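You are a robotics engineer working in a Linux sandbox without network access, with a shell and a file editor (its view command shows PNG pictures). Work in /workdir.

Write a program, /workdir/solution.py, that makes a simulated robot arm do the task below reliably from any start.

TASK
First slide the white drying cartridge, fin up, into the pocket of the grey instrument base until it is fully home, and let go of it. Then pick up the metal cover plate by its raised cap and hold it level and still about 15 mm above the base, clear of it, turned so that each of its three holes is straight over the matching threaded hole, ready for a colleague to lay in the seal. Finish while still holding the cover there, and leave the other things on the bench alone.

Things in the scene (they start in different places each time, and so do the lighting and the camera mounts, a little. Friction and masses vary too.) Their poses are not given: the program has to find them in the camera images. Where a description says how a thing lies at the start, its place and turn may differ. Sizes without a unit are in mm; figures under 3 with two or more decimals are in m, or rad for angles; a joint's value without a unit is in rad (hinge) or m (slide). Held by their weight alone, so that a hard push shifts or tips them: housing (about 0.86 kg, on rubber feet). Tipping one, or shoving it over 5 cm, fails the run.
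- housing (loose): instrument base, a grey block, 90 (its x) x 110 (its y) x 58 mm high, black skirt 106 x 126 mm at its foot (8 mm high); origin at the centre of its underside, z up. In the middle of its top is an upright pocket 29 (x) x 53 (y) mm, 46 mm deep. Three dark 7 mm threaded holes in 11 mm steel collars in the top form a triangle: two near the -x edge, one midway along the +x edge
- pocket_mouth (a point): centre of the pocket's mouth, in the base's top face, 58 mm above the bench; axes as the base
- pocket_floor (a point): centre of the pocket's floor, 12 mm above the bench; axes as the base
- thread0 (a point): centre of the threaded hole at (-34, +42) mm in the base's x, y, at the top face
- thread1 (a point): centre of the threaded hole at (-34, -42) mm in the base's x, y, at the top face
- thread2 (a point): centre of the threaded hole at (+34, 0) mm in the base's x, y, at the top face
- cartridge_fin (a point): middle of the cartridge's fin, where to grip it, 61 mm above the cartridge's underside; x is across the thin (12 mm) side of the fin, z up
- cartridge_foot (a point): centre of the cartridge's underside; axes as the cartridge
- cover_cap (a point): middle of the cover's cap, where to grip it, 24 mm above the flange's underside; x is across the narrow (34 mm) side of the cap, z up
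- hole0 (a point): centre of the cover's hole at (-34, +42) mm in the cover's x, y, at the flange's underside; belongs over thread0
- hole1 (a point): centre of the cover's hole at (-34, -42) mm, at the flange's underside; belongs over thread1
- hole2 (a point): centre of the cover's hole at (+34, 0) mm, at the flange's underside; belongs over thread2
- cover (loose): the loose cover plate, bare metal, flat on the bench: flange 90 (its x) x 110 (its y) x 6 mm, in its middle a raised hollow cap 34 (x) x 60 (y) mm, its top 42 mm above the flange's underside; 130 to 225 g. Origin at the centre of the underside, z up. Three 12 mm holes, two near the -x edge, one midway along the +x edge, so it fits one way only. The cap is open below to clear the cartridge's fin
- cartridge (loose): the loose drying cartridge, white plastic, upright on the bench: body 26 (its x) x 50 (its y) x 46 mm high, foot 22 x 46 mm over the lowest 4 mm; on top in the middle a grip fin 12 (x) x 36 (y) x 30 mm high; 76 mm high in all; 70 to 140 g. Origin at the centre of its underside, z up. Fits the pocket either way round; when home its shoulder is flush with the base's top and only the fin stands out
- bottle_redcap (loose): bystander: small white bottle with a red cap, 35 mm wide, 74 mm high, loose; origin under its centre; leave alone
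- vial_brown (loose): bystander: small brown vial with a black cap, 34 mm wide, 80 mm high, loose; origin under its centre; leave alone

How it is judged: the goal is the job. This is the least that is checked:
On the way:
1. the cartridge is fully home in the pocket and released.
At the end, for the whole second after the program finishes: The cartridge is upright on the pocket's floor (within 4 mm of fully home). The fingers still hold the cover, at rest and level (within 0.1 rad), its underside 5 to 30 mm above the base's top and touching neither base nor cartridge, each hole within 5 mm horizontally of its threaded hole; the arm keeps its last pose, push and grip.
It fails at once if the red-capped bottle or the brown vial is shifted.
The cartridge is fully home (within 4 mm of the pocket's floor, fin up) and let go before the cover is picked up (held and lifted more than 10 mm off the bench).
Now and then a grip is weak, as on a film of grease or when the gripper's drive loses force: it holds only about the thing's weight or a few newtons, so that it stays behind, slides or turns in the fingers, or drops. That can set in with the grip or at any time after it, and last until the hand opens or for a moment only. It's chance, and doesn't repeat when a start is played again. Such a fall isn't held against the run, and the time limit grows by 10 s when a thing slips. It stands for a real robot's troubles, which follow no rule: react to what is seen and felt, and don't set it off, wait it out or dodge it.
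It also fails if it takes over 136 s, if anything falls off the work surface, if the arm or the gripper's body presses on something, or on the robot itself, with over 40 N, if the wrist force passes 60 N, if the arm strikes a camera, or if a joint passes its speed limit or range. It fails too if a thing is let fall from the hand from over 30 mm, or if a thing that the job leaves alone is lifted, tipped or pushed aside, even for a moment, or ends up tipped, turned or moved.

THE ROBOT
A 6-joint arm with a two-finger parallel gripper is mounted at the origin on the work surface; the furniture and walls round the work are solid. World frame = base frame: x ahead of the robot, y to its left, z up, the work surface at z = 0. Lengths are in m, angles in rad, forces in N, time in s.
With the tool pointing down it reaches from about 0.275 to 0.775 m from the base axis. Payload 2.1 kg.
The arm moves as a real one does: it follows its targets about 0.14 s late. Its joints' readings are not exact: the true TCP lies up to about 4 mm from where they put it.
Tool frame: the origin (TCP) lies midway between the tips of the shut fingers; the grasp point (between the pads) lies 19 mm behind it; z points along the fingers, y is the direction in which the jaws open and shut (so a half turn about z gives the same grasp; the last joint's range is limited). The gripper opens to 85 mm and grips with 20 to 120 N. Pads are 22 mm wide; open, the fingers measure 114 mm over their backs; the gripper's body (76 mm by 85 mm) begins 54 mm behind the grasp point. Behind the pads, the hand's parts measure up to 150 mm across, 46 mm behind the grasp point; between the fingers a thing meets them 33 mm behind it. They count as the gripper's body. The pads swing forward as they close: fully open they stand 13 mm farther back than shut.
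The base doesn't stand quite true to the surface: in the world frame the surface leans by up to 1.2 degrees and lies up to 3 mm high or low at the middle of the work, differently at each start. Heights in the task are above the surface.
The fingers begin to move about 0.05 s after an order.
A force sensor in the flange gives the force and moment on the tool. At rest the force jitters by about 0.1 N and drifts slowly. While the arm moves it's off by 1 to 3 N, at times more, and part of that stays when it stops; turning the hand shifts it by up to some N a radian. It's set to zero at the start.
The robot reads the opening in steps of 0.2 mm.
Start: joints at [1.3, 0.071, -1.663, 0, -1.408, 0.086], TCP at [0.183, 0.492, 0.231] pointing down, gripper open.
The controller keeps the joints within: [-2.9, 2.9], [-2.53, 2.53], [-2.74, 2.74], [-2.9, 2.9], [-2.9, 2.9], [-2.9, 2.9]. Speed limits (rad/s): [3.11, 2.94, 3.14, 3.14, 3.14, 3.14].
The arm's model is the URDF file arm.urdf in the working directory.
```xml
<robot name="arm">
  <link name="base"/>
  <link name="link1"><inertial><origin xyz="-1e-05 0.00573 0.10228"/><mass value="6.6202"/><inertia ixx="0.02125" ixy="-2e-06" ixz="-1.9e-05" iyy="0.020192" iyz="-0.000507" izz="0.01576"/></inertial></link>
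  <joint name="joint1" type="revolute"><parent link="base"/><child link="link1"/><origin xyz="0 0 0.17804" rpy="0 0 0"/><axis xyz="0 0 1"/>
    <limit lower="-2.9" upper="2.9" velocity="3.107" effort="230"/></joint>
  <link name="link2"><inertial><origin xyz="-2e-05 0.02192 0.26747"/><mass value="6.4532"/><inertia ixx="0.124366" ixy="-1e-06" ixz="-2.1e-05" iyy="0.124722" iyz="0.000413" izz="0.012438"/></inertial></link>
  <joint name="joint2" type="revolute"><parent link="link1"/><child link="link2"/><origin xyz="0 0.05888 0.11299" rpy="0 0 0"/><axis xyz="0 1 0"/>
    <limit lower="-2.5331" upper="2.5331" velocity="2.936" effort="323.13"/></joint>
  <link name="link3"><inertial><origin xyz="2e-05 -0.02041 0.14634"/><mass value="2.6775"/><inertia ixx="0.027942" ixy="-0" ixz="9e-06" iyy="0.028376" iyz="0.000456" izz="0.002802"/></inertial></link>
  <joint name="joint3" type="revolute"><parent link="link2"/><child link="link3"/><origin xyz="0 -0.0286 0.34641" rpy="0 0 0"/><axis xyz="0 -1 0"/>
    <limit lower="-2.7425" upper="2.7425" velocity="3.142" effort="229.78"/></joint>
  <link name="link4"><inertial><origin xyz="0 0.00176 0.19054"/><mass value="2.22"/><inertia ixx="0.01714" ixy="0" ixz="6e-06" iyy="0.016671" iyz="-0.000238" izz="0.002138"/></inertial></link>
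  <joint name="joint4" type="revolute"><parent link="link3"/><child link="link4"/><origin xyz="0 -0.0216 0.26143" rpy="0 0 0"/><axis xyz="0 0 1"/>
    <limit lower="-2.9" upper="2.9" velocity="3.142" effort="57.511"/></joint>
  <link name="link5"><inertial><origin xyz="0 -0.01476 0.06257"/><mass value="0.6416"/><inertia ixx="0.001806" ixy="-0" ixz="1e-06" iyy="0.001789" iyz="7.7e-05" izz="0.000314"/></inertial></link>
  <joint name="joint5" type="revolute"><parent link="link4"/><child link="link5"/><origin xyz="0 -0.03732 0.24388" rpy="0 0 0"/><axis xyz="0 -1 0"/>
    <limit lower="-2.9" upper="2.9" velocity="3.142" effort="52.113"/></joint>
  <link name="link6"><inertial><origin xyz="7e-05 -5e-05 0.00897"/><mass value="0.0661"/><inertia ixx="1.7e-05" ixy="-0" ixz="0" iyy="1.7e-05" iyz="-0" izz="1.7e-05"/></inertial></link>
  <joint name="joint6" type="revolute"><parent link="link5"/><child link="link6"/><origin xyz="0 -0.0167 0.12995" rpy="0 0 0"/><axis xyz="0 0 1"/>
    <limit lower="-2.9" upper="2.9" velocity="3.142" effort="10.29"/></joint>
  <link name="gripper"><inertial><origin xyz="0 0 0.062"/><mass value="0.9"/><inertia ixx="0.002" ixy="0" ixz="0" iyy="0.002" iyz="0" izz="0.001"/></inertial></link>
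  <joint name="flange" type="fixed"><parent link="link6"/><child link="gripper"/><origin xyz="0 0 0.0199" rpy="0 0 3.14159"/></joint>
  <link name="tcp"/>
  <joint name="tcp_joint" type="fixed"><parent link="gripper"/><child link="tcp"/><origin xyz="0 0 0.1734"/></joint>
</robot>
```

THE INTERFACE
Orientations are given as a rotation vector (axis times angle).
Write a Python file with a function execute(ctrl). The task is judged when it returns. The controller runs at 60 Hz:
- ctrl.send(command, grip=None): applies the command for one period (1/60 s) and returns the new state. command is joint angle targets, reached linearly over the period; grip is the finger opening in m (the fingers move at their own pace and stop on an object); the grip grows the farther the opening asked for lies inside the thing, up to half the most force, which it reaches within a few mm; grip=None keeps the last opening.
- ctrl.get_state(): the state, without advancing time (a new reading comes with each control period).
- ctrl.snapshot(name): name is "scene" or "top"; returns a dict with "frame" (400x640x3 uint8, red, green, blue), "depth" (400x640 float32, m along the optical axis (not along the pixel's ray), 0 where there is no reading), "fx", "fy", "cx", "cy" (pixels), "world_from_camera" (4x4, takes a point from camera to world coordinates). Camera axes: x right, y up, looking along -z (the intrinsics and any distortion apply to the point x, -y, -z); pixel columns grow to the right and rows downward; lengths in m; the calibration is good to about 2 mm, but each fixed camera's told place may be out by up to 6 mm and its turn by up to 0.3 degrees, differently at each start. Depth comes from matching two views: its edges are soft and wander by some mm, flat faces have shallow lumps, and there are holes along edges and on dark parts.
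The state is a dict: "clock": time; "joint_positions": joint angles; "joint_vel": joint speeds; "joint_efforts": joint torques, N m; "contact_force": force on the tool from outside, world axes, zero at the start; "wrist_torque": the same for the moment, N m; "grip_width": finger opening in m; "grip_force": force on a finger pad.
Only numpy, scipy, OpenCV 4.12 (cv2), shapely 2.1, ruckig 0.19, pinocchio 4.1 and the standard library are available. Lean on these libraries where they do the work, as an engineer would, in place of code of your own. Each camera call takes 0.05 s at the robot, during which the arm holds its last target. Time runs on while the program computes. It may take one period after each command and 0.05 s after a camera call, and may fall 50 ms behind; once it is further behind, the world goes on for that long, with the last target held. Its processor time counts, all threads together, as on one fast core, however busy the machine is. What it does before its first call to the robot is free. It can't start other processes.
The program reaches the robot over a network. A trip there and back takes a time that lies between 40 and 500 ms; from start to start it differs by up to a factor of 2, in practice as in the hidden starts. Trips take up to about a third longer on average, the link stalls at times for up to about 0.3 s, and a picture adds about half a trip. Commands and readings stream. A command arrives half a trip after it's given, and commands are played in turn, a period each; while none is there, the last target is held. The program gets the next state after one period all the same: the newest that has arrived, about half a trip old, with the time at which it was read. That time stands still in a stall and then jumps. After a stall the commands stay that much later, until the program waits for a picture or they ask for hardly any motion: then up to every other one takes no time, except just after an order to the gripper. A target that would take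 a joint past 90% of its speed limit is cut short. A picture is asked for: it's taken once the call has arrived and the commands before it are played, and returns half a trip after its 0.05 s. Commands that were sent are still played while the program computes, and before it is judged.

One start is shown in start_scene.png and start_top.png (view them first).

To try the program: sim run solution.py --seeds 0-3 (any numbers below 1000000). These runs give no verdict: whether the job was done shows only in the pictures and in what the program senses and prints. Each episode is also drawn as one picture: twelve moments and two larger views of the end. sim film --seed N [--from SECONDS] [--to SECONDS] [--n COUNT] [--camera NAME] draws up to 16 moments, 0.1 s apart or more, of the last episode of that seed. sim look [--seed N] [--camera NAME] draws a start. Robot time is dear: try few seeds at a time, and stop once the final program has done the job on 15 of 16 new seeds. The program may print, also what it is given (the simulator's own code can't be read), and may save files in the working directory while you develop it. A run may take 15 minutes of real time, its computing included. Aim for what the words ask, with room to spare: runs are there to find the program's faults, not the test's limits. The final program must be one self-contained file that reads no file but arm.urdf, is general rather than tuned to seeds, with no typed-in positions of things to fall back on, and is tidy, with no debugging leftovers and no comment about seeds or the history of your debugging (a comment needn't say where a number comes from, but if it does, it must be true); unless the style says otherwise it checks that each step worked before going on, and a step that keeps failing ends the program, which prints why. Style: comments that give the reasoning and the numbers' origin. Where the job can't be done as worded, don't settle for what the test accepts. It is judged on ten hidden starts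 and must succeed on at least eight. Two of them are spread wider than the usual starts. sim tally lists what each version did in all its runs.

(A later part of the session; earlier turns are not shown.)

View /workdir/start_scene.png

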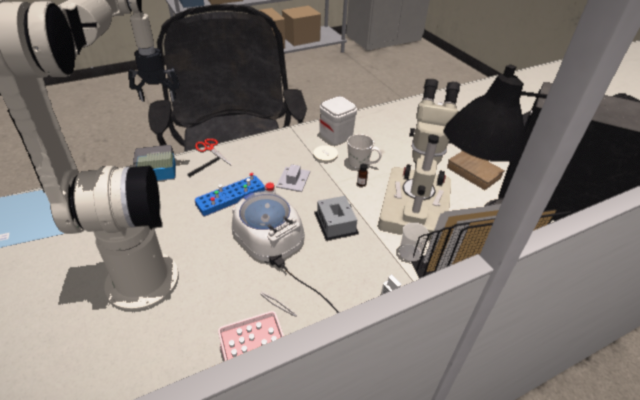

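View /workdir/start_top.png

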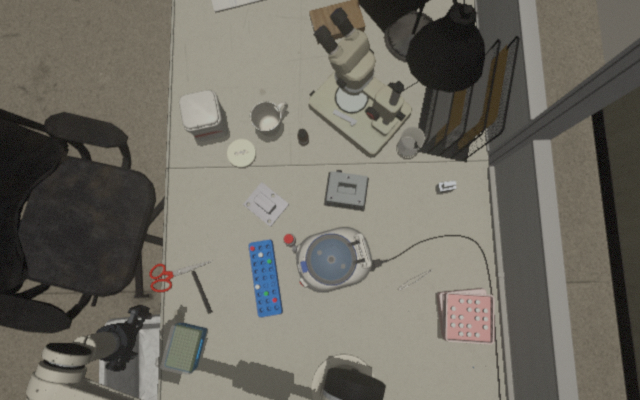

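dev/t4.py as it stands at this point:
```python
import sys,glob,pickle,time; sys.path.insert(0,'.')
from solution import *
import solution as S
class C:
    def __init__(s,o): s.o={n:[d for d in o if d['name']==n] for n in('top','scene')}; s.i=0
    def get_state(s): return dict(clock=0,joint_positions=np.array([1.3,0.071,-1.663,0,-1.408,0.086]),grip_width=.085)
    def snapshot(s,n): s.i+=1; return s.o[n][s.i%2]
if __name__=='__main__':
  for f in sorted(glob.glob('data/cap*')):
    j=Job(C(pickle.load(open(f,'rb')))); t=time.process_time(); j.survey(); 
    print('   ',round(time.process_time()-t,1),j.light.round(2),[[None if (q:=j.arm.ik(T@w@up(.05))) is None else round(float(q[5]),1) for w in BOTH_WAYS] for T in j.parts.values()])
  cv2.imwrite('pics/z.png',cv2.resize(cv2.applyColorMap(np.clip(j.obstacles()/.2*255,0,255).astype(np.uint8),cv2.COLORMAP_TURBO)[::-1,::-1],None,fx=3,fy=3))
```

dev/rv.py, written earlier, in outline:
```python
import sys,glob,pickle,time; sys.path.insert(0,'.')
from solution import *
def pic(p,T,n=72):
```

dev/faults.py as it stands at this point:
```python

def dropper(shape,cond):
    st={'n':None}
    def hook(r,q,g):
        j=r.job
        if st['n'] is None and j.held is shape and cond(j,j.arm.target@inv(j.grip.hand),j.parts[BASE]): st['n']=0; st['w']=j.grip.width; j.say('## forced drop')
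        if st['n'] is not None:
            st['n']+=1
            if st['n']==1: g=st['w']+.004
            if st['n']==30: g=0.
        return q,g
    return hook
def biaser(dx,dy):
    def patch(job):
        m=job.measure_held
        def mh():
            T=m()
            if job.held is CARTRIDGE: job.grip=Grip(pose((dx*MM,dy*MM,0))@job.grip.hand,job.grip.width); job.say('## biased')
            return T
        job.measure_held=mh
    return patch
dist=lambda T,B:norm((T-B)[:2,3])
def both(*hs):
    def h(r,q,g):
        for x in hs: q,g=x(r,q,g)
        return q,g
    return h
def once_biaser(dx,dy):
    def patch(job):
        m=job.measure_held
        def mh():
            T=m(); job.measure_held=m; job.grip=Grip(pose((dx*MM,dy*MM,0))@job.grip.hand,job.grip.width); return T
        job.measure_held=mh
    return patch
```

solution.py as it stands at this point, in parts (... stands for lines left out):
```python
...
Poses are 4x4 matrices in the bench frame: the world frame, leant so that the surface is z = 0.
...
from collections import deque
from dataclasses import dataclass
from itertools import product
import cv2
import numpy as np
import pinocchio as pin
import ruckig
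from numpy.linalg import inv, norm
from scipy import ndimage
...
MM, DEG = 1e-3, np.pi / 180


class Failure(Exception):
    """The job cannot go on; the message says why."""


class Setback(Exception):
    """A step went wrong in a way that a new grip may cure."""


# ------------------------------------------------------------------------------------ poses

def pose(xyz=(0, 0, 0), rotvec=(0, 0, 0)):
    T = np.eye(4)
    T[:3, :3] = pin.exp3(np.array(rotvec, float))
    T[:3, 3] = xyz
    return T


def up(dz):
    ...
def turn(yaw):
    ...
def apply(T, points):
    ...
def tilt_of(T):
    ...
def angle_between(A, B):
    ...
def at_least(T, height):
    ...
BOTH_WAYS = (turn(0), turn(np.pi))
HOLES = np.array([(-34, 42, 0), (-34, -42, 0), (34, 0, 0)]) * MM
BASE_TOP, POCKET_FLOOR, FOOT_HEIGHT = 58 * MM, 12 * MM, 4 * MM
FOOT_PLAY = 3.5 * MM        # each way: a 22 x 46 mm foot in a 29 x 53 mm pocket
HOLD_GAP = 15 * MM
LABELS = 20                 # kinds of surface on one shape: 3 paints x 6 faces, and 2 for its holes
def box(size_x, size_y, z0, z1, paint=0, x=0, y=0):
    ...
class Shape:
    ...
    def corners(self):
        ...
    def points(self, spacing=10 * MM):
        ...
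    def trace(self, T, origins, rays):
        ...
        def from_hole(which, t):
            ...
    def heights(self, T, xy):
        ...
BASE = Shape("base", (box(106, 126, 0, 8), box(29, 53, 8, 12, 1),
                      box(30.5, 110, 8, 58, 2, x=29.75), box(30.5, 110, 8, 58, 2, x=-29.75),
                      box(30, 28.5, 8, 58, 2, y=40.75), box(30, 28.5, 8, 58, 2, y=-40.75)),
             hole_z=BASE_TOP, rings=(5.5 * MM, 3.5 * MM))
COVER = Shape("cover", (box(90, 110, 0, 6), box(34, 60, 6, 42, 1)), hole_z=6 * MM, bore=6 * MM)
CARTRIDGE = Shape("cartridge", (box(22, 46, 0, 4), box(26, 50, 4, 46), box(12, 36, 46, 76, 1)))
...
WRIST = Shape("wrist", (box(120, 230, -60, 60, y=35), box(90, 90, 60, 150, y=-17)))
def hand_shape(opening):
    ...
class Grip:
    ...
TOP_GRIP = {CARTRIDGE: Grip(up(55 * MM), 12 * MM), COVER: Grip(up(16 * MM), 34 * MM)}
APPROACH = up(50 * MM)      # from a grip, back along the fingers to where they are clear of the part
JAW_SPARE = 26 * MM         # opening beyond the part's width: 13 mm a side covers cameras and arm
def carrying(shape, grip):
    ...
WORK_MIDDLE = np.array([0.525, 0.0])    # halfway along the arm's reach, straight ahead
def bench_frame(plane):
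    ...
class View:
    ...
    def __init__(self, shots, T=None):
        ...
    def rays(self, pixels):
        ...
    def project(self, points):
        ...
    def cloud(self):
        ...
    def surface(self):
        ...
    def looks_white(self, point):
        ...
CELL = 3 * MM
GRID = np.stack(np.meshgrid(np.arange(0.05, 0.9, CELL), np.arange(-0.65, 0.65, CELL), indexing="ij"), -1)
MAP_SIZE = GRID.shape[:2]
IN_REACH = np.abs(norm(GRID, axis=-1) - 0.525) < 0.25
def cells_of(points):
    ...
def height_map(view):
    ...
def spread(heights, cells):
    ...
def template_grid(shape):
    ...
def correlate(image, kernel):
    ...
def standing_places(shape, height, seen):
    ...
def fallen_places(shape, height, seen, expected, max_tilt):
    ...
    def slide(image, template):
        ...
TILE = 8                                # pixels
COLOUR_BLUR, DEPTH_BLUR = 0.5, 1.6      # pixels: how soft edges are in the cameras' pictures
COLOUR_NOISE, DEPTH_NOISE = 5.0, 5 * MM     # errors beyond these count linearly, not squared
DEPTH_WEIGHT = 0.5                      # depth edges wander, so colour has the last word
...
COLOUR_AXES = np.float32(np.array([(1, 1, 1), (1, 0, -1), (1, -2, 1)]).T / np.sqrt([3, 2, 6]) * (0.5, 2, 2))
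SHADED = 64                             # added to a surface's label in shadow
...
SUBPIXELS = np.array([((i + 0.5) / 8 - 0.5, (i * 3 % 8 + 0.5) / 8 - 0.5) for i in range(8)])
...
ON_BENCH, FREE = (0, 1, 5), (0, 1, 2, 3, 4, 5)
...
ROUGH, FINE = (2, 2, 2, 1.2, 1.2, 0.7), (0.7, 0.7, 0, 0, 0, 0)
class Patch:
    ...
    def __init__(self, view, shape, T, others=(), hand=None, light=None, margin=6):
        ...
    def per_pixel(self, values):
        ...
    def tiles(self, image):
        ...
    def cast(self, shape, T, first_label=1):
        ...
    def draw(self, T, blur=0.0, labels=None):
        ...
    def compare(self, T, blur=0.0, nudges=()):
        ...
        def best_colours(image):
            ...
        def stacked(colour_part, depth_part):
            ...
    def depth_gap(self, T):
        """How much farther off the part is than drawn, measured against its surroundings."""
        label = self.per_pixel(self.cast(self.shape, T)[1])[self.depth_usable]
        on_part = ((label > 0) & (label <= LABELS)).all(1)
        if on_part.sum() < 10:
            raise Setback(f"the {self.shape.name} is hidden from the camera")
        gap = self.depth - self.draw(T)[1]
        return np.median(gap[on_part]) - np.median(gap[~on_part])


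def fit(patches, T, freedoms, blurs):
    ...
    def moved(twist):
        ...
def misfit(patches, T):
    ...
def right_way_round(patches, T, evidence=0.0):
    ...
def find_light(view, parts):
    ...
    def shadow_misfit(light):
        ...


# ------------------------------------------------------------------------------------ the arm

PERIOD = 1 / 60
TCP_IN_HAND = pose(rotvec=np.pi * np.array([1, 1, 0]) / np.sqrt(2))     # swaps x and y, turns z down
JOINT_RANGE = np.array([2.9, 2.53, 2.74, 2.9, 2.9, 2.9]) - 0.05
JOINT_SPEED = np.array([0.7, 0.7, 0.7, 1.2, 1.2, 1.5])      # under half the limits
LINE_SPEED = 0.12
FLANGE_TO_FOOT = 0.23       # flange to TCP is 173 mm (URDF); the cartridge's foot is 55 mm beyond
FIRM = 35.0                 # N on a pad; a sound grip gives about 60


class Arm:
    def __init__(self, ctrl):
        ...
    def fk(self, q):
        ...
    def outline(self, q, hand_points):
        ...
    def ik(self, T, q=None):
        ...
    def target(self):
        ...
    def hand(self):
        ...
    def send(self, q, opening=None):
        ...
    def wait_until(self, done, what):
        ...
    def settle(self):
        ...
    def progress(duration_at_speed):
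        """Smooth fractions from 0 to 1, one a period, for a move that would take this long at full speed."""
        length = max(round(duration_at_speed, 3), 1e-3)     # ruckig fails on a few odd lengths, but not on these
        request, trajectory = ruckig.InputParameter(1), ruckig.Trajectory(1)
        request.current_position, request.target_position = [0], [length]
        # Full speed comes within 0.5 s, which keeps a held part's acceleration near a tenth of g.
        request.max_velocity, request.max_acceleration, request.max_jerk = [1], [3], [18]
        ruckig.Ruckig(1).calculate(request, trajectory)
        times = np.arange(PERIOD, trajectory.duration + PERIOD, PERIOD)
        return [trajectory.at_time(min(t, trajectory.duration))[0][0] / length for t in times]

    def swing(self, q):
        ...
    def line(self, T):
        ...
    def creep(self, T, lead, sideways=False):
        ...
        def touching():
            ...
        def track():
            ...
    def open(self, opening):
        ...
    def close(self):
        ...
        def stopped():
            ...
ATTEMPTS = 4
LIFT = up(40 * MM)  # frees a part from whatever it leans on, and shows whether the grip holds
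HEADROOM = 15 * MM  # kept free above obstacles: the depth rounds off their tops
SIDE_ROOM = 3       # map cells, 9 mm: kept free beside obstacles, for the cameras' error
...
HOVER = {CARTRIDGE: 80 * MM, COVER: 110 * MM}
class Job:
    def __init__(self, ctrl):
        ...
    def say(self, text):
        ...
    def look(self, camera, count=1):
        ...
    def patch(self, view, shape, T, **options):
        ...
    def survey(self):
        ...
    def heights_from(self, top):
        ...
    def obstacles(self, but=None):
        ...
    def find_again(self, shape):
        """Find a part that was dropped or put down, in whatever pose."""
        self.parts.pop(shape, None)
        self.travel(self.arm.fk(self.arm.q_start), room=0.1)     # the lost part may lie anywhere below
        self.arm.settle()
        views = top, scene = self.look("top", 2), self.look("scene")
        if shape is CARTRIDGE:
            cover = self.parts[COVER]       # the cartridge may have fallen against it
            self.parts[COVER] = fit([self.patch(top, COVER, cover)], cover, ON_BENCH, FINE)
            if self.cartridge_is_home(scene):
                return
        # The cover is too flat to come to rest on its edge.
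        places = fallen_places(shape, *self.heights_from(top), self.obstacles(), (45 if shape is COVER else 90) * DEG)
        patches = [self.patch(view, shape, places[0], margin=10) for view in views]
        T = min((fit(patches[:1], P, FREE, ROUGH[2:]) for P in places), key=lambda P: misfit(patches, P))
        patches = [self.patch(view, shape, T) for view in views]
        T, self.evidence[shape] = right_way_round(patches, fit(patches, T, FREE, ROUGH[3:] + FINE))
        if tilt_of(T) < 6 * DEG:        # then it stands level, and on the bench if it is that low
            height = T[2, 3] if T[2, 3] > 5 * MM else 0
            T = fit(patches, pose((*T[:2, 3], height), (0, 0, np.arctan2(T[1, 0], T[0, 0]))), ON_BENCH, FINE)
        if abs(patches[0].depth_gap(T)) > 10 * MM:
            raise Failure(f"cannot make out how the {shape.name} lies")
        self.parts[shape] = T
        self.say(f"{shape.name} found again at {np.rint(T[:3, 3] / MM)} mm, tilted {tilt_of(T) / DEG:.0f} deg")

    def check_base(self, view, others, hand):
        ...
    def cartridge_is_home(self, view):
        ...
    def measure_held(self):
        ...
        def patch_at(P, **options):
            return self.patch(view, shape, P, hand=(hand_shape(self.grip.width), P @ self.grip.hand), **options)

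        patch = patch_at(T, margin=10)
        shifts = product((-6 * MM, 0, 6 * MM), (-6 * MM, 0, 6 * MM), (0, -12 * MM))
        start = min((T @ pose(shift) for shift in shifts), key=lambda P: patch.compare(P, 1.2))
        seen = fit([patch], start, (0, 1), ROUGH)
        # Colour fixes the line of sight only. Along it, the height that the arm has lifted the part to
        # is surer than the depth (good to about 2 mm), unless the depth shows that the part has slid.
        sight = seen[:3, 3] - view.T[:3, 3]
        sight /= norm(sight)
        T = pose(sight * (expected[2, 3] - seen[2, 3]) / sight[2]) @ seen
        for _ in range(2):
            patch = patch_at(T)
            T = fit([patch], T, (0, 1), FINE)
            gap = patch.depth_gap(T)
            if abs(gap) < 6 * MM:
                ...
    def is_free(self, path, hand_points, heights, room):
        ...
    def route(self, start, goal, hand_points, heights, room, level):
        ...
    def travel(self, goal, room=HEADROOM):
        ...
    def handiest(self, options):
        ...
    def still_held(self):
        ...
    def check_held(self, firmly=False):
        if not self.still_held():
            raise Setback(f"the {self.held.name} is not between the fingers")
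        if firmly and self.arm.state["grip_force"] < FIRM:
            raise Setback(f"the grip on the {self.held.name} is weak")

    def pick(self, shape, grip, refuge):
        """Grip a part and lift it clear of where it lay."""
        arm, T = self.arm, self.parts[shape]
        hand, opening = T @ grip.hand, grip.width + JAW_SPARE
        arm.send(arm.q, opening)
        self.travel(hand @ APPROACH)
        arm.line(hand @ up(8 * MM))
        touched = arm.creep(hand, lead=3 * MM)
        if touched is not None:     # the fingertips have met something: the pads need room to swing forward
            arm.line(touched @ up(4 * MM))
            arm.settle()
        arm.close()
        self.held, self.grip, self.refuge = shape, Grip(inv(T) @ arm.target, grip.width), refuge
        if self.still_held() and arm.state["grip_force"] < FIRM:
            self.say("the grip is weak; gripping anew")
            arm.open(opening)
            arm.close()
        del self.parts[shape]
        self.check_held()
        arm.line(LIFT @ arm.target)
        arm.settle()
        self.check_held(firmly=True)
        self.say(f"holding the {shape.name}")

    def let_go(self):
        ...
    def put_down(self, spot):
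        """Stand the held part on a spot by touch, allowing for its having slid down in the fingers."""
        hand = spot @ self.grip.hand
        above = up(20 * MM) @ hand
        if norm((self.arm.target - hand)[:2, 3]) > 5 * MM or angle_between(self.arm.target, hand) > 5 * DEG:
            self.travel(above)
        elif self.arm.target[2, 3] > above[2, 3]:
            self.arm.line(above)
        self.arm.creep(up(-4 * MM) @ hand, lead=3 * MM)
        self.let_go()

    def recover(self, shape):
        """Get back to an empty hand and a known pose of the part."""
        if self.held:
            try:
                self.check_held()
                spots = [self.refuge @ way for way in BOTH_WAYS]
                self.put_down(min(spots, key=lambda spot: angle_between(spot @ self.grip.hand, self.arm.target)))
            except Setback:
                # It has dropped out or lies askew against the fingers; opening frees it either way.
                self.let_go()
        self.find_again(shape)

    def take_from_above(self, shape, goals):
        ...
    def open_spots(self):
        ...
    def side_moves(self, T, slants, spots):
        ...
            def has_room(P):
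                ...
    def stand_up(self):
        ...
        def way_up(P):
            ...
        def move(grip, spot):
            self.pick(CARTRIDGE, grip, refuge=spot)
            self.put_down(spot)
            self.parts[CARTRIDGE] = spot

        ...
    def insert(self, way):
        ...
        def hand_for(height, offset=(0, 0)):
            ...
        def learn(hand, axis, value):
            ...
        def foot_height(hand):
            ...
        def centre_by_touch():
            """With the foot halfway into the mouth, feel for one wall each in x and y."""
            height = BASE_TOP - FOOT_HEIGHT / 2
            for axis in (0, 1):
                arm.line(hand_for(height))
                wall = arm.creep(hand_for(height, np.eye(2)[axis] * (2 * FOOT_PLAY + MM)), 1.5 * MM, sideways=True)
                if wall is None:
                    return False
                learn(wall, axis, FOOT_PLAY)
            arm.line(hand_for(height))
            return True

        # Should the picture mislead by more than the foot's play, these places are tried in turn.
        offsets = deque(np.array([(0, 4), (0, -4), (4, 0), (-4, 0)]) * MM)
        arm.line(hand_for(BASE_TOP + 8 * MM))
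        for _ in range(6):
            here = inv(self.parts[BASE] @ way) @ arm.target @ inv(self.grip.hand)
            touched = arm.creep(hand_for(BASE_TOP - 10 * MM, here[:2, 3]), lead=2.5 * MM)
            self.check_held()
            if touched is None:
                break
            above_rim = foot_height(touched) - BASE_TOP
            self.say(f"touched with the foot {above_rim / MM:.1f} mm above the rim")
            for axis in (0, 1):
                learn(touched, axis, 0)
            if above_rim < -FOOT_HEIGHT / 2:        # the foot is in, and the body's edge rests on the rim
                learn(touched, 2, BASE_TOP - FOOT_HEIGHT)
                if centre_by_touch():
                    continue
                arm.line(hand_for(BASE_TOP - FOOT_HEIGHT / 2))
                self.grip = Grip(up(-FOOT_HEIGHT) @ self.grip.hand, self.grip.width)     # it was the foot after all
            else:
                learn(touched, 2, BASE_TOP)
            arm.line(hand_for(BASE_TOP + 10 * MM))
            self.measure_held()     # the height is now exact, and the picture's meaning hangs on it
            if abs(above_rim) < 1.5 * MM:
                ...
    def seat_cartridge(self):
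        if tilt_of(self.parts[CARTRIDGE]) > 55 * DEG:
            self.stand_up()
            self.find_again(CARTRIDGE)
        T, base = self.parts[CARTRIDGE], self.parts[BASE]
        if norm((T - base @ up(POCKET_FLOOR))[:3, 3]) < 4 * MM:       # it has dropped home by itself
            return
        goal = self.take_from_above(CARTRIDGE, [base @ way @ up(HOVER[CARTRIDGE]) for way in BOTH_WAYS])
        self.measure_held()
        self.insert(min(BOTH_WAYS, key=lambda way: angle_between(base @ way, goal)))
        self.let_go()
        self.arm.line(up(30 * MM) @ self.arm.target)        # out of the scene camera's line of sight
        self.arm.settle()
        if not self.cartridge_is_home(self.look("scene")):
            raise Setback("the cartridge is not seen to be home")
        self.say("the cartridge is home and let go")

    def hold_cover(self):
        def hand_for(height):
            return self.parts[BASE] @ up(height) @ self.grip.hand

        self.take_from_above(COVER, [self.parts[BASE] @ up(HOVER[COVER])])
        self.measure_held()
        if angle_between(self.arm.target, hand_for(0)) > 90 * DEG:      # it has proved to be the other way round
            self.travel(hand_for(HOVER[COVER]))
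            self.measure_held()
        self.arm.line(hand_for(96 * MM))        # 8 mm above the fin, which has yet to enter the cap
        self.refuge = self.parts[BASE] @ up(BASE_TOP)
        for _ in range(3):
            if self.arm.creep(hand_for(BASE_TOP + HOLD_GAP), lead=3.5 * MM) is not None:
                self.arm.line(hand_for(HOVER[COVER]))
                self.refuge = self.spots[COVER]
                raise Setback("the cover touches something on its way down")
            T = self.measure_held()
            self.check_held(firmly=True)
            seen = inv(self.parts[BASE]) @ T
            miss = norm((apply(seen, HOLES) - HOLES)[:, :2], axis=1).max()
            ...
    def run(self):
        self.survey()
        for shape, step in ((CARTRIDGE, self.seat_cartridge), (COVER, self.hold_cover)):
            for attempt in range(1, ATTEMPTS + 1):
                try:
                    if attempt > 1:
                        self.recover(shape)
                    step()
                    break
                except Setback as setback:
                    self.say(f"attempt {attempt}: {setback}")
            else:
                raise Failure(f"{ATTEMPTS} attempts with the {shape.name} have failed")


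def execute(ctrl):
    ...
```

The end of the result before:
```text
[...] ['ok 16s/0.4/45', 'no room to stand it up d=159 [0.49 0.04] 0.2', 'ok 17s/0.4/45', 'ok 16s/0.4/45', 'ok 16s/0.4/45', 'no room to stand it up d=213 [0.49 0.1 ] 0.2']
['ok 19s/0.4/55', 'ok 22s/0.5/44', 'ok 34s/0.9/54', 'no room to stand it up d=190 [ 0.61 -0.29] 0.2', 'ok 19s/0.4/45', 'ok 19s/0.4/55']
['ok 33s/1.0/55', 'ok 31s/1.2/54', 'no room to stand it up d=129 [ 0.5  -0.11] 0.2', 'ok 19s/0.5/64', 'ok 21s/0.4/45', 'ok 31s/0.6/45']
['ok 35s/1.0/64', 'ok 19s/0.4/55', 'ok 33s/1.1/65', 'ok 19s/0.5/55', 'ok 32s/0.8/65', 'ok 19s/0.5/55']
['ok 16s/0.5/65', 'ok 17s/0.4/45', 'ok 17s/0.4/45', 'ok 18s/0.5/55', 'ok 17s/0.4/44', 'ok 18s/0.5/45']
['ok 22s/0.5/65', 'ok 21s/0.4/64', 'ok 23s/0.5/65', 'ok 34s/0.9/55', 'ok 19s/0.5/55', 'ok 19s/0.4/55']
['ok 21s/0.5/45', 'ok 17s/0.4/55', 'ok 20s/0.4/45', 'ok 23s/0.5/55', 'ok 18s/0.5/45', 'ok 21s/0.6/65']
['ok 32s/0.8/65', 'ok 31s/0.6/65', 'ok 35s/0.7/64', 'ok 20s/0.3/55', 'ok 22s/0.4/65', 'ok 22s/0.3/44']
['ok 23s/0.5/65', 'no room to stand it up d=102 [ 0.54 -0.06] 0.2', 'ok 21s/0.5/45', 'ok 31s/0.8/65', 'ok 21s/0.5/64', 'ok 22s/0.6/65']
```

```bash
cd /workdir; sed -i "s/if st\['n'\]==1: g=st\['w'\]+.004/if st['n']==1: g=st['w']+.006/; /==30: g=0/d" dev/faults.py
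mk(){ n=$1; shift; cat solution.py dev/wrap.py dev/faults.py > dev/$n.py; printf '%s\n' "$@" >> dev/$n.py; }
mk a "TRUTH=False; HOOK=dropper(CARTRIDGE,lambda j,T,B:dist(T,B)<.082 and T[2,3]>.07)"
mk b "TRUTH=False; PATCH=once_biaser(3,0); HOOK=both(dropper(CARTRIDGE,lambda j,T,B:dist(T,B)<.01 and T[2,3]<.06),dropper(COVER,lambda j,T,B:dist(T,B)<.004 and T[2,3]<.08))"
(sim run dev/a.py --seeds 12,14; sim run dev/b.py --seeds 16) 2>&1
```

```text
seed 12: ran (116.92 s, 13.37 s of it while the program computed)
  peaks (forces smoothed over 0.04 s; joint_speed as a share of its limit): {'wrist_N': 24.02, 'joint_speed': 0.46}
  printed:
      0.0 s  found base at 580, 132 mm, -13 deg, cover at 453, -178 mm, -45 deg, cartridge at 588, 371 mm, 171 deg
     12.7 s  holding the cartridge
     14.2 s  ## forced drop
     15.4 s  attempt 1: the cartridge is not between the fingers
     19.9 s  cartridge found again at [602. 335.  13.] mm, tilted 82 deg
     34.1 s  holding the cartridge
     49.8 s  cartridge found again at [531. 317.   0.] mm, tilted 0 deg
     62.5 s  holding the cartridge
     65.4 s  cartridge seen [-0.6 -1.  -0. ] mm from where expected, tilted 0.0 deg
     72.6 s  touched with the foot -4.7 mm above the rim
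     89.7 s  stopped with the foot 0.7 mm above the pocket's floor
     92.8 s  the cartridge is home and let go
    101.8 s  holding the cover
    105.1 s  cover seen [-0.6 -0.2  0. ] mm from where expected, tilted 0.0 deg
    113.3 s  cover seen [ 0.7 -0.4 -0. ] mm from where expected, tilted 0.0 deg
    113.3 s  holding the cover 15 mm above the base, holes within 0.8 mm
    data/run_22676831115.pkl
seed 14: stopped at 136.01 s: out of time (136.01 s, 17.18 s of it while the program computed)
  peaks (forces smoothed over 0.04 s; joint_speed as a share of its limit): {'wrist_N': 28.28, 'joint_speed': 0.47}
  printed:
      0.0 s  found base at 545, -115 mm, 14 deg, cover at 553, 199 mm, -6 deg, cartridge at 615, -310 mm, 144 deg
     17.5 s  holding the cartridge
     19.3 s  ## forced drop
     20.6 s  attempt 1: the cartridge is not between the fingers
     25.7 s  cartridge found again at [ 531. -192.   13.] mm, tilted 91 deg
     41.9 s  holding the cartridge
     61.5 s  holding the cartridge
     79.1 s  cartridge found again at [ 526. -286.    0.] mm, tilted 0 deg
     93.8 s  holding the cartridge
     96.6 s  cartridge seen [0.3 1.2 0. ] mm from where expected, tilted 0.0 deg
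    112.6 s  stopped with the foot 0.0 mm above the pocket's floor
    115.8 s  the cartridge is home and let go
    124.6 s  holding the cover
    128.0 s  cover seen [0.9 0.4 0. ] mm from where expected, tilted 0.0 deg
seed 12 drawn, picture: /workdir/pics/film_30_12.png
seed 14 drawn, picture: /workdir/pics/film_30_14.png
2 run
seed 16: ran (131.63 s, 18.54 s of it while the program computed)
  peaks (forces smoothed over 0.04 s; joint_speed as a share of its limit): {'wrist_N': 23.37, 'joint_speed': 0.46}
  printed:
      0.0 s  found base at 582, -34 mm, -6 deg, cover at 512, -215 mm, 38 deg, cartridge at 488, 209 mm, 27 deg
     17.1 s  holding the cartridge
     20.0 s  cartridge seen [ 0.2  0.1 -0. ] mm from where expected, tilted 0.0 deg
     24.7 s  ## forced drop
     29.1 s  attempt 1: the cartridge is not between the fingers
     34.7 s  cartridge found again at [589. -32.  49.] mm, tilted 27 deg
     49.9 s  holding the cartridge
     53.4 s  cartridge seen [ 0.6 -0.3  0. ] mm from where expected, tilted 0.0 deg
     70.3 s  stopped with the foot 0.9 mm above the pocket's floor
     73.8 s  the cartridge is home and let go
     83.5 s  holding the cover
     87.2 s  cover seen [ 0.1  0.5 -0. ] mm from where expected, tilted 0.0 deg
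     93.9 s  ## forced drop
     96.1 s  attempt 1: the cover is not between the fingers
    101.8 s  cover found again at [583. -34.  58.] mm, tilted 0 deg
    117.0 s  holding the cover
    118.6 s  cover seen [-0.4  0.3  0. ] mm from where expected, tilted 0.0 deg
    127.9 s  cover seen [ 0.9 -0.3 -0. ] mm from where expected, tilted 0.0 deg
    127.9 s  holding the cover 15 mm above the base, holes within 0.9 mm
    data/run_22865351173.pkl
seed 16 drawn, picture: /workdir/pics/film_31_16.png
1 run
```

```bash
cd /workdir; cat > dev/t11.py <<'E'
import sys; sys.path.insert(0,'dev')
from t4 import *
import cProfile,pstats
np.set_printoptions(precision=1,suppress=True)
def replay(f,prof=False):
    e=pickle.load(open(f,'rb')); S=e['shots']; SH={s.name:s for s in(BASE,COVER,CARTRIDGE)}
    class R(C):
        def __init__(s): s.q=[]
        def snapshot(s,n): return s.q.pop(0)
    r=R(); j=Job(r); r.q=[x[1] for x in S[:3]]; t=time.process_time(); j.survey(); print('   survey %.1f'%(time.process_time()-t))
    j.travel=lambda *a,**k:None; j.arm.settle=lambda:None; j.arm.state['grip_width']=.04
    for i in range(3,len(S)-2):
        if S[i][0]=='top' and S[i+1][0]=='top' and len(S[i][3])==2:
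            j.parts={SH[k]:v for k,v in S[i][3].items()}; sh=[s for s in SH.values() if s not in j.parts][0]
            r.q=[x[1] for x in S[i:i+3]]; t=time.process_time(); j.find_again(sh); print('   again %.1f'%(time.process_time()-t),round(j.evidence[sh]))
if __name__=='__main__':
    if len(sys.argv)>1:
        cProfile.run('replay("data/run_22865351173.pkl")','/tmp/p'); pstats.Stats('/tmp/p').sort_stats('cumtime').print_stats(22)
    else:
        for f in sorted(glob.glob('data/run*'))[3:]: replay(f)
E
OMP_NUM_THREADS=1 python dev/t11.py p | cut -c1-150
```

```text
  0.0 s  found base at 582, -34 mm, -6 deg, cover at 512, -215 mm, 38 deg, cartridge at 488, 209 mm, 27 deg
   survey 4.3
  0.0 s  cartridge found again at [589. -32.  49.] mm, tilted 27 deg
   again 4.5 0
  0.0 s  cover found again at [583. -34.  58.] mm, tilted 0 deg
   again 5.2 434
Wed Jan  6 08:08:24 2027    /tmp/p

         2265134 function calls (2265112 primitive calls) in 14.007 seconds

   Ordered by: cumulative time
   List reduced from 334 to 22 due to restriction <22>

   ncalls  tottime  percall  cumtime  percall filename:lineno(function)
        1    0.000    0.000   14.007   14.007 {built-in method builtins.exec}
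        1    0.008    0.008   14.007   14.007 <string>:1(<module>)
        1    0.002    0.002   13.999   13.999 /workdir/dev/t11.py:5(replay)
        2    0.001    0.000    9.688    4.844 /workdir/solution.py:759(find_again)
      330    0.139    0.000    9.408    0.029 /workdir/solution.py:415(compare)
     1791    1.214    0.001    8.665    0.005 /workdir/solution.py:395(draw)
       27    0.011    0.000    8.528    0.316 /workdir/solution.py:464(fit)
     7079    2.562    0.000    7.653    0.001 /workdir/solution.py:105(trace)
     2187    0.006    0.000    7.030    0.003 /workdir/solution.py:446(<genexpr>)
        1    0.001    0.001    4.262    4.262 /workdir/solution.py:701(survey)
     1836    0.132    0.000    3.594    0.002 /workdir/solution.py:389(cast)
        9    0.000    0.000    3.547    0.394 {built-in method builtins.min}
        2    0.095    0.048    2.936    1.468 /workdir/solution.py:291(fallen_places)
       12    0.000    0.000    2.731    0.228 /workdir/solution.py:773(<genexpr>)
     5040    0.007    0.000    2.012    0.000 /workdir/solution.py:309(slide)
     5040    1.997    0.000    1.997    0.000 {matchTemplate}
    11188    0.869    0.000    1.652    0.000 /workdir/solution.py:116(from_hole)
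   137646    1.444    0.000    1.444    0.000 {method 'reduce' of 'numpy.ufunc' objects}
    73836    1.264    0.000    1.307    0.000 /workdir/solution.py:121(<genexpr>)
        3    0.000    0.000    1.051    0.350 {built-in method builtins.next}
        6    0.000    0.000    1.051    0.175 /workdir/solution.py:713(<genexpr>)
        6    0.039    0.007    1.046    0.174 /workdir/solution.py:269(standing_places)
```

```bash
cd /workdir; cat > dev/t12.py <<'E'
import sys; sys.path.insert(0,'dev')
from rv import *
R={'cover':[],'cartridge':[]}
for f in sorted(glob.glob('data/run*')):
    e=pickle.load(open(f,'rb'))
    for n,d,st,parts,held,grip,hand in e['shots']:
        if not held: continue
        v=View([d],e['cams'][n]); sh=SH[held]; T0=hand@inv(grip[0]); oth=[(SH[k],x) for k,x in parts.items() if k!='cover']
        mk=lambda T,**k:Patch(v,sh,T,oth,(hand_shape(grip[1]),T@grip[0]),e['light'],**k)
        T=fit([mk(T0,margin=10)],T0,(0,1),ROUGH); p=mk(T); T=fit([p],T,(0,1),FINE); r=[p.depth_gap(T)]
        for mg in (6,14):
          p=mk(T,margin=mg); dep,lab=map(p.per_pixel,p.cast(sh,T)); on=((lab>0)&(lab<=LABELS)).all(2); gap=p.depth-p.draw(T)[1]; D=dep.mean(2)
          smooth=(cv2.dilate(D,np.ones((5,5)))-cv2.erode(D,np.ones((5,5))))<.025
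          a=(on&smooth)[p.depth_usable]; b=(~on&smooth)[p.depth_usable]
          r+=[np.median(gap[a])-np.median(gap[b]) if a.sum() else np.nan]
        r+=[np.median(gap[a]),a.sum()/1e3]
        R[held].append(np.array(r)*1e3)
for k,r in R.items(): r=np.array(r); print(k); print(r.T.round(1)); print(np.nanmean(r,0),np.nanstd(r,0))
E
OMP_NUM_THREADS=1 python dev/t12.py
```

```text
cover
[[ -2.4  -2.3  -1.5  -1.3  -1.6  -3.5  -2.   -2.6  -4.    1.1  -1.2  -2.7  -0.4  -3.3   2.6   2.   -1.   -0.6   1.    0.9  -2.3  -2.1  -0.7]
 [ -1.4  -1.5  -0.2  -1.4  -0.6  -2.3  -1.7  -1.6  -3.3   1.9  -0.7  -1.5   0.5  -2.3   4.5   3.    1.   -0.3   3.    1.6  -1.6  -2.   -0.2]
 [ -1.1  -0.9   0.4  -0.7  -0.1  -2.3  -2.1  -1.5  -2.9   2.1   0.3  -1.3   0.7  -1.9   3.9   3.1   0.4  -1.1   2.3   0.9  -2.2  -2.   -0.5]
 [ -1.9  -0.9   0.9  -0.4   1.2  -0.6  -0.1  -0.6  -3.    1.5   0.2  -2.5  -0.4  -2.1   1.9   1.7   0.1  -1.1   1.6  -0.1   0.4   0.   -0. ]
 [280.  289.  312.  381.  236.  256.  256.  243.  282.  263.  257.  240.  236.  279.  215.  227.  285.  338.  228.  252.  271.  270.  300. ]]
[ -1.22  -0.31  -0.28  -0.18 269.39] [ 1.71  1.94  1.78  1.3  37.32]
cartridge
[[ -0.7  -3.7  -0.2  -2.5  -2.   -4.8  -4.2  -0.9  -0.3   3.7   0.9  -3.2   1.7   0.7]
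 [  1.2  -1.9   1.1  -0.4  -0.9  -0.9  -0.8  -0.2   2.9   5.6   0.7   1.1   2.    1.5]
 [  0.1  -3.    0.4  -1.7  -1.2   0.8  -0.6  -0.5   1.6   5.4  -0.2   2.5   0.8   0.4]
 [  1.2  -2.4   1.3  -0.8  -1.4  -0.5  -3.8  -3.9  -1.2   6.4   0.1   0.3   0.7   1.1]
 [105.   72.   57.   52.   52.   54.   53.   53.   58.   69.   68.   53.   65.   62. ]]
[-1.11  0.8   0.35 -0.2  62.36] [ 2.35  1.84  1.94  2.46 13.6 ]
```

```bash
cd /workdir; python - <<'E'
s=open('solution.py').read()
def rep(a,b):
    global s
    assert s.count(a)==1,a
    s=s.replace(a,b)
rep('''        label = self.per_pixel(self.cast(self.shape, T)[1])[self.depth_usable]
        on_part = ((label > 0) & (label <= LABELS)).all(1)
        if on_part.sum() < 10:
            raise Setback(f"the {self.shape.name} is hidden from the camera")
        gap = self.depth - self.draw(T)[1]
        return np.median(gap[on_part]) - np.median(gap[~on_part])
''','''        depth, label = map(self.per_pixel, self.cast(self.shape, T))
        on_part = ((label > 0) & (label <= LABELS)).all(2)[self.depth_usable]
        if on_part.sum() < 10:
            raise Setback(f"the {self.shape.name} is hidden from the camera")
        # The depth is biased at steps, so pixels away from them are used if there are enough.
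        smooth = (ndimage.morphological_gradient(depth.mean(2), 5) < 25 * MM)[self.depth_usable]
        if min((smooth & on_part).sum(), (smooth & ~on_part).sum()) < 20:
            smooth[:] = True
        gap = self.depth - self.draw(T)[1]
        return np.median(gap[smooth & on_part]) - np.median(gap[smooth & ~on_part])
''')
rep("if abs(gap) < 6 * MM:","if abs(gap) < 5.5 * MM:")
rep('''may cure."""

''','''may cure."""


class WeakGrip(Setback):
    """The part is still in place between the fingers, but they have lost force."""

''')
rep('raise Setback(f"the grip on the','raise WeakGrip(f"the grip on the')
rep("JOINT_SPEED = np.array([0.7, 0.7, 0.7, 1.2, 1.2, 1.5])      # under half the limits\nLINE_SPEED = 0.12","JOINT_SPEED = np.array([0.9, 0.9, 0.9, 1.2, 1.2, 1.5])      # under half the limits\nLINE_SPEED = 0.15")
rep("near a tenth of g","under a fifth of g")
rep("""        patches = [self.patch(view, shape, places[0], margin=10) for view in views]
        T = min((fit(patches[:1], P, FREE, ROUGH[2:]) for P in places), key=lambda P: misfit(patches, P))
""","""        patches = [self.patch(view, shape, places[0], margin=10) for view in views]
        quick = Patch(top, shape, places[0], patches[0].others, margin=10)      # no shadows, for speed
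        T = min((fit([quick], P, FREE, ROUGH[2:]) for P in places), key=lambda P: misfit(patches, P))
""")
rep("""        arm.line(hand @ up(8 * MM))
        touched = arm.creep(hand, lead=3 * MM)
        if touched is not None:     # the fingertips have met something: the pads need room to swing forward
            arm.line(touched @ up(4 * MM))
            arm.settle()
        arm.close()
""","""        if tilt_of(T) > DEG:        # a fallen part's pose is less sure, and leaves the fingertips less room
            arm.line(hand @ up(8 * MM))
            touched = arm.creep(hand, lead=3 * MM)
            if touched is not None:
                hand = touched @ up(4 * MM)     # the pads swing forward as they close
        arm.line(hand)
        arm.settle()
        arm.close()
""")
rep("""        self.arm.creep(up(-4 * MM) @ hand, lead=3 * MM)
        self.let_go()
""","""        self.arm.creep(up(-4 * MM) @ hand, lead=3 * MM)
        self.check_held()
        self.parts[self.held] = spot
        self.let_go()
""")
rep("""            self.put_down(spot)
            self.parts[CARTRIDGE] = spot
""","""            self.put_down(spot)
""")
rep("def recover(self, shape):","def recover(self, shape, setback):")
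rep("""self.arm.target)))
            except""","""self.arm.target)))
                if isinstance(setback, WeakGrip):       # it has not shifted, so it stands where it was put
                    return
            except""")
rep("""            for attempt in range(1, ATTEMPTS + 1):
                try:
                    if attempt > 1:
                        self.recover(shape)
                    step()
                    break
                except Setback as setback:
""","""            setback = None
            for attempt in range(1, ATTEMPTS + 1):
                try:
                    if setback:
                        self.recover(shape, setback)
                    step()
                    break
                except Setback as error:
                    setback = error
""")
rep("arm.line(hand_for(BASE_TOP + 8 * MM))","arm.line(hand_for(BASE_TOP + 6 * MM))        # a slide of more than that shows in the picture")
rep("hand_for(BASE_TOP - 10 * MM, here[:2, 3])","hand_for(BASE_TOP - 2 * FOOT_HEIGHT, here[:2, 3])")
rep("""            T = self.measure_held()
            self.check_held(firmly=True)
""","""            T = self.measure_held()
            self.arm.settle()       # for readings newer than the picture
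            self.check_held(firmly=True)
""")
rep("""        self.measure_held()
        if angle_between(self.arm.target, hand_for(0))""","""        self.measure_held()
        if angle_between(self.arm.target, hand_for(0))""")
open('solution.py','w').write(s)
E
OMP_NUM_THREADS=1 python dev/t11.py | grep -v "found base"; cat solution.py dev/wrap.py > dev/w.py; sim run dev/w.py --seeds 100-107
```

```text
   survey 4.0
  0.0 s  cover found again at [546.  78.  58.] mm, tilted 0 deg
   again 3.8 456
   survey 4.1
  0.0 s  cover found again at [ 527. -347.    0.] mm, tilted 0 deg
   again 3.5 150
   survey 4.0
  0.0 s  cartridge found again at [613. 305.   0.] mm, tilted 0 deg
   again 3.3 0
   survey 4.1
  0.0 s  cover found again at [584.  10.   0.] mm, tilted 0 deg
   again 2.9 257
   survey 4.0
  0.0 s  cartridge found again at [591. 341.  14.] mm, tilted 90 deg
   again 3.3 0
   survey 4.1
  0.0 s  cover found again at [615. 103.   0.] mm, tilted 0 deg
   again 3.7 353
   survey 4.0
  0.0 s  cartridge found again at [602. 335.  13.] mm, tilted 83 deg
   again 3.3 0
  0.0 s  cartridge found again at [531. 317.   0.] mm, tilted 0 deg
   again 3.3 0
   survey 3.9
  0.0 s  cartridge found again at [589. -32.  49.] mm, tilted 27 deg
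   again 3.3 0
  0.0 s  cover found again at [583. -34.  58.] mm, tilted 0 deg
   again 3.3 433
seed 100: ran (69.08 s, 8.28 s of it while the program computed)
  peaks (forces smoothed over 0.04 s; joint_speed as a share of its limit): {'wrist_N': 31.43, 'joint_speed': 0.47}
  printed:
      0.0 s  found base at 566, 101 mm, -19 deg, cover at 527, 277 mm, 19 deg, cartridge at 588, -310 mm, 1 deg
     13.4 s  holding the cartridge
     16.7 s  cartridge seen [ 2.3 -0.3 -0. ] mm from where expected, tilted 0.0 deg
     32.4 s  stopped with the foot 0.9 mm above the pocket's floor
     35.8 s  the cartridge is home and let go
     42.4 s  holding the cover
     45.4 s  cover seen [ 3.6 -0.4 -0. ] mm from where expected, tilted 0.0 deg
     54.6 s  cover seen [-0.7  0.1 -0. ] mm from where expected, tilted 0.0 deg
     56.6 s  holding the cover 15 mm above the base, holes within 0.8 mm
     56.6 s  DONE
    true gap 15.0
    true hole miss [-0.1  1.2 -0.2  1.2 -0.2  1.1] flip margin 184
    data/run_23101813853.pkl
seed 101: ran (62.38 s, 8.18 s of it while the program computed)
  peaks (forces smoothed over 0.04 s; joint_speed as a share of its limit): {'wrist_N': 27.06, 'joint_speed': 0.46}
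  printed:
      0.0 s  found base at 572, 85 mm, 4 deg, cover at 541, -186 mm, 11 deg, cartridge at 515, 299 mm, 9 deg
     11.4 s  holding the cartridge
     14.0 s  cartridge seen [-0.3 -0.7  0. ] mm from where expected, tilted 0.0 deg
     28.6 s  stopped with the foot -0.3 mm above the pocket's floor
     31.7 s  the cartridge is home and let go
     38.1 s  holding the cover
     41.1 s  cover seen [-0.9  0.7 -0. ] mm from where expected, tilted 0.0 deg
     49.3 s  cover seen [-0.  -1.1  0. ] mm from where expected, tilted 0.0 deg
     51.3 s  holding the cover 15 mm above the base, holes within 1.1 mm
     51.3 s  DONE
    true gap 13.8
    true hole miss [ 1.5 -0.7  0.7 -0.7  1.1 -1.4] flip margin 199
    data/run_23098774080.pkl
seed 102: ran (89.1 s, 12.03 s of it while the program computed)
  peaks (forces smoothed over 0.04 s; joint_speed as a share of its limit): {'wrist_N': 23.9, 'joint_speed': 0.45}
  printed:
      0.0 s  found base at 595, 36 mm, -8 deg, cover at 466, -269 mm, -12 deg, cartridge at 540, 352 mm, 3 deg
     12.2 s  holding the cartridge
     15.1 s  cartridge seen [ 0.8  0.7 -0. ] mm from where expected, tilted 0.0 deg
     31.5 s  stopped with the foot 1.2 mm above the pocket's floor
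     34.7 s  the cartridge is home and let go
     42.0 s  attempt 1: the cover is not between the fingers
     48.5 s  cover found again at [ 466. -269.    0.] mm, tilted 0 deg
     61.6 s  holding the cover
     64.7 s  cover seen [-1.4 -0.8  0. ] mm from where expected, tilted 0.0 deg
     73.8 s  cover seen [ 0.7 -0.4 -0. ] mm from where expected, tilted 0.0 deg
     76.0 s  holding the cover 15 mm above the base, holes within 0.8 mm
     76.0 s  DONE
    true gap 17.4
    true hole miss [ 1.7 -0.2  1.2 -0.2  1.5 -0.6] flip margin 201
    data/run_23129032678.pkl
seed 103: ran (77.28 s, 10.0 s of it while the program computed)
  peaks (forces smoothed over 0.04 s; joint_speed as a share of its limit): {'wrist_N': 37.0, 'joint_speed': 0.33}
  printed:
      0.0 s  found base at 571, -69 mm, 14 deg, cover at 526, 303 mm, 7 deg, cartridge at 624, -242 mm, 16 deg
     12.9 s  holding the cartridge
     15.6 s  cartridge seen [1.3 1.8 0. ] mm from where expected, tilted 0.0 deg
     22.4 s  touched with the foot -5.3 mm above the rim
     42.1 s  stopped with the foot 0.9 mm above the pocket's floor
     45.2 s  the cartridge is home and let go
     51.7 s  holding the cover
     54.9 s  cover seen [-0.  -1.7 -0. ] mm from where expected, tilted 0.0 deg
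     63.2 s  cover seen [-0.5  0.6 -0. ] mm from where expected, tilted 0.0 deg
     65.5 s  holding the cover 15 mm above the base, holes within 0.8 mm
     65.5 s  DONE
    true gap 14.0
    true hole miss [1.3 1.8 1.2 1.8 1.2 1.7] flip margin 230
    data/run_23111128085.pkl
seed 104: ran (61.35 s, 8.02 s of it while the program computed)
  peaks (forces smoothed over 0.04 s; joint_speed as a share of its limit): {'wrist_N': 27.04, 'joint_speed': 0.47}
  printed:
      0.0 s  found base at 570, 120 mm, -15 deg, cover at 476, 374 mm, 9 deg, cartridge at 587, -230 mm, 9 deg
     11.6 s  holding the cartridge
     14.6 s  cartridge seen [-2.7  1.  -4.2] mm from where expected, tilted 0.0 deg
     28.7 s  stopped with the foot -0.8 mm above the pocket's floor
     31.5 s  the cartridge is home and let go
     37.7 s  holding the cover
     40.5 s  cover seen [-2.5 -0.4 -0. ] mm from where expected, tilted 0.0 deg
     48.1 s  cover seen [-0.5  0.7  0. ] mm from where expected, tilted 0.0 deg
     50.0 s  holding the cover 15 mm above the base, holes within 0.9 mm
     50.0 s  DONE
    true gap 14.9
    true hole miss [-0.2  0.8 -0.2  0.8 -0.2  0.9] flip margin 184
    data/run_23155905309.pkl
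seed 105: ran (86.32 s, 13.37 s of it while the program computed)
  peaks (forces smoothed over 0.04 s; joint_speed as a share of its limit): {'wrist_N': 29.36, 'joint_speed': 0.46}
  printed:
      0.0 s  found base at 583, 147 mm, 0 deg, cover at 478, -358 mm, 4 deg, cartridge at 517, 351 mm, 31 deg
     11.4 s  holding the cartridge
     14.1 s  cartridge seen [ 3.4  2.5 -0. ] mm from where expected, tilted 0.0 deg
     19.9 s  touched with the foot -4.4 mm above the rim
     36.8 s  stopped with the foot 0.6 mm above the pocket's floor
     39.5 s  the cartridge is home and let go
     45.9 s  attempt 1: the cover is not between the fingers
     51.6 s  cover found again at [ 477. -358.    0.] mm, tilted 0 deg
     63.1 s  holding the cover
     66.6 s  cover seen [2.1 2.6 0. ] mm from where expected, tilted 0.0 deg
     73.7 s  cover seen [ 0.6 -0.7 -0. ] mm from where expected, tilted 0.0 deg
     75.6 s  holding the cover 15 mm above the base, holes within 0.9 mm
     75.6 s  DONE
    true gap 15.7
    true hole miss [-0.4 -2.1  0.6 -2.1  0.1 -1.3] flip margin 203
    data/run_23195536676.pkl
seed 106: ran (68.41 s, 8.73 s of it while the program computed)
  peaks (forces smoothed over 0.04 s; joint_speed as a share of its limit): {'wrist_N': 31.45, 'joint_speed': 0.46}
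  printed:
      0.0 s  found base at 541, 59 mm, -2 deg, cover at 527, 362 mm, -29 deg, cartridge at 492, -271 mm, 134 deg
     13.3 s  holding the cartridge
     16.2 s  cartridge seen [-0.7  1.2 -0. ] mm from where expected, tilted 0.0 deg
     31.8 s  stopped with the foot -0.0 mm above the pocket's floor
     34.8 s  the cartridge is home and let go
     41.9 s  holding the cover
     45.2 s  cover seen [-0.6  0.6  0. ] mm from where expected, tilted 0.0 deg
     53.8 s  cover seen [-1.2  1.4 -0. ] mm from where expected, tilted 0.0 deg
     56.0 s  holding the cover 15 mm above the base, holes within 1.9 mm
     56.0 s  DONE
    true gap 14.8
    true hole miss [-1.7  0.  -1.   0.1 -1.3  0.6] flip margin 126
    data/run_23174637126.pkl
seed 107: ran (60.74 s, 9.56 s of it while the program computed)
  peaks (forces smoothed over 0.04 s; joint_speed as a share of its limit): {'wrist_N': 27.84, 'joint_speed': 0.45}
  printed:
      0.0 s  found base at 563, -64 mm, 9 deg, cover at 427, -232 mm, 26 deg, cartridge at 601, 211 mm, 163 deg
     11.5 s  holding the cartridge
     14.4 s  cartridge seen [-0.3  1.2  0. ] mm from where expected, tilted 0.0 deg
     27.9 s  stopped with the foot -1.1 mm above the pocket's floor
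     30.8 s  the cartridge is home and let go
     36.9 s  holding the cover
     39.9 s  cover seen [-0.5 -1.2  0. ] mm from where expected, tilted 0.0 deg
     47.7 s  cover seen [ 0.6  0.2 -0. ] mm from where expected, tilted 0.0 deg
     50.0 s  holding the cover 15 mm above the base, holes within 0.6 mm
     50.0 s  DONE
    true gap 13.1
    true hole miss [1.4 0.8 0.9 0.8 1.2 0.3] flip margin 243
    data/run_23189327126.pkl
seed 100 drawn, picture: /workdir/pics/film_39_100.png
seed 101 drawn, picture: /workdir/pics/film_39_101.png
seed 102 drawn, picture: /workdir/pics/film_39_102.png
seed 103 drawn, picture: /workdir/pics/film_39_103.png
seed 104 drawn, picture: /workdir/pics/film_39_104.png
seed 105 drawn, picture: /workdir/pics/film_39_105.png
seed 106 drawn, picture: /workdir/pics/film_39_106.png
seed 107 drawn, picture: /workdir/pics/film_39_107.png
8 run
```

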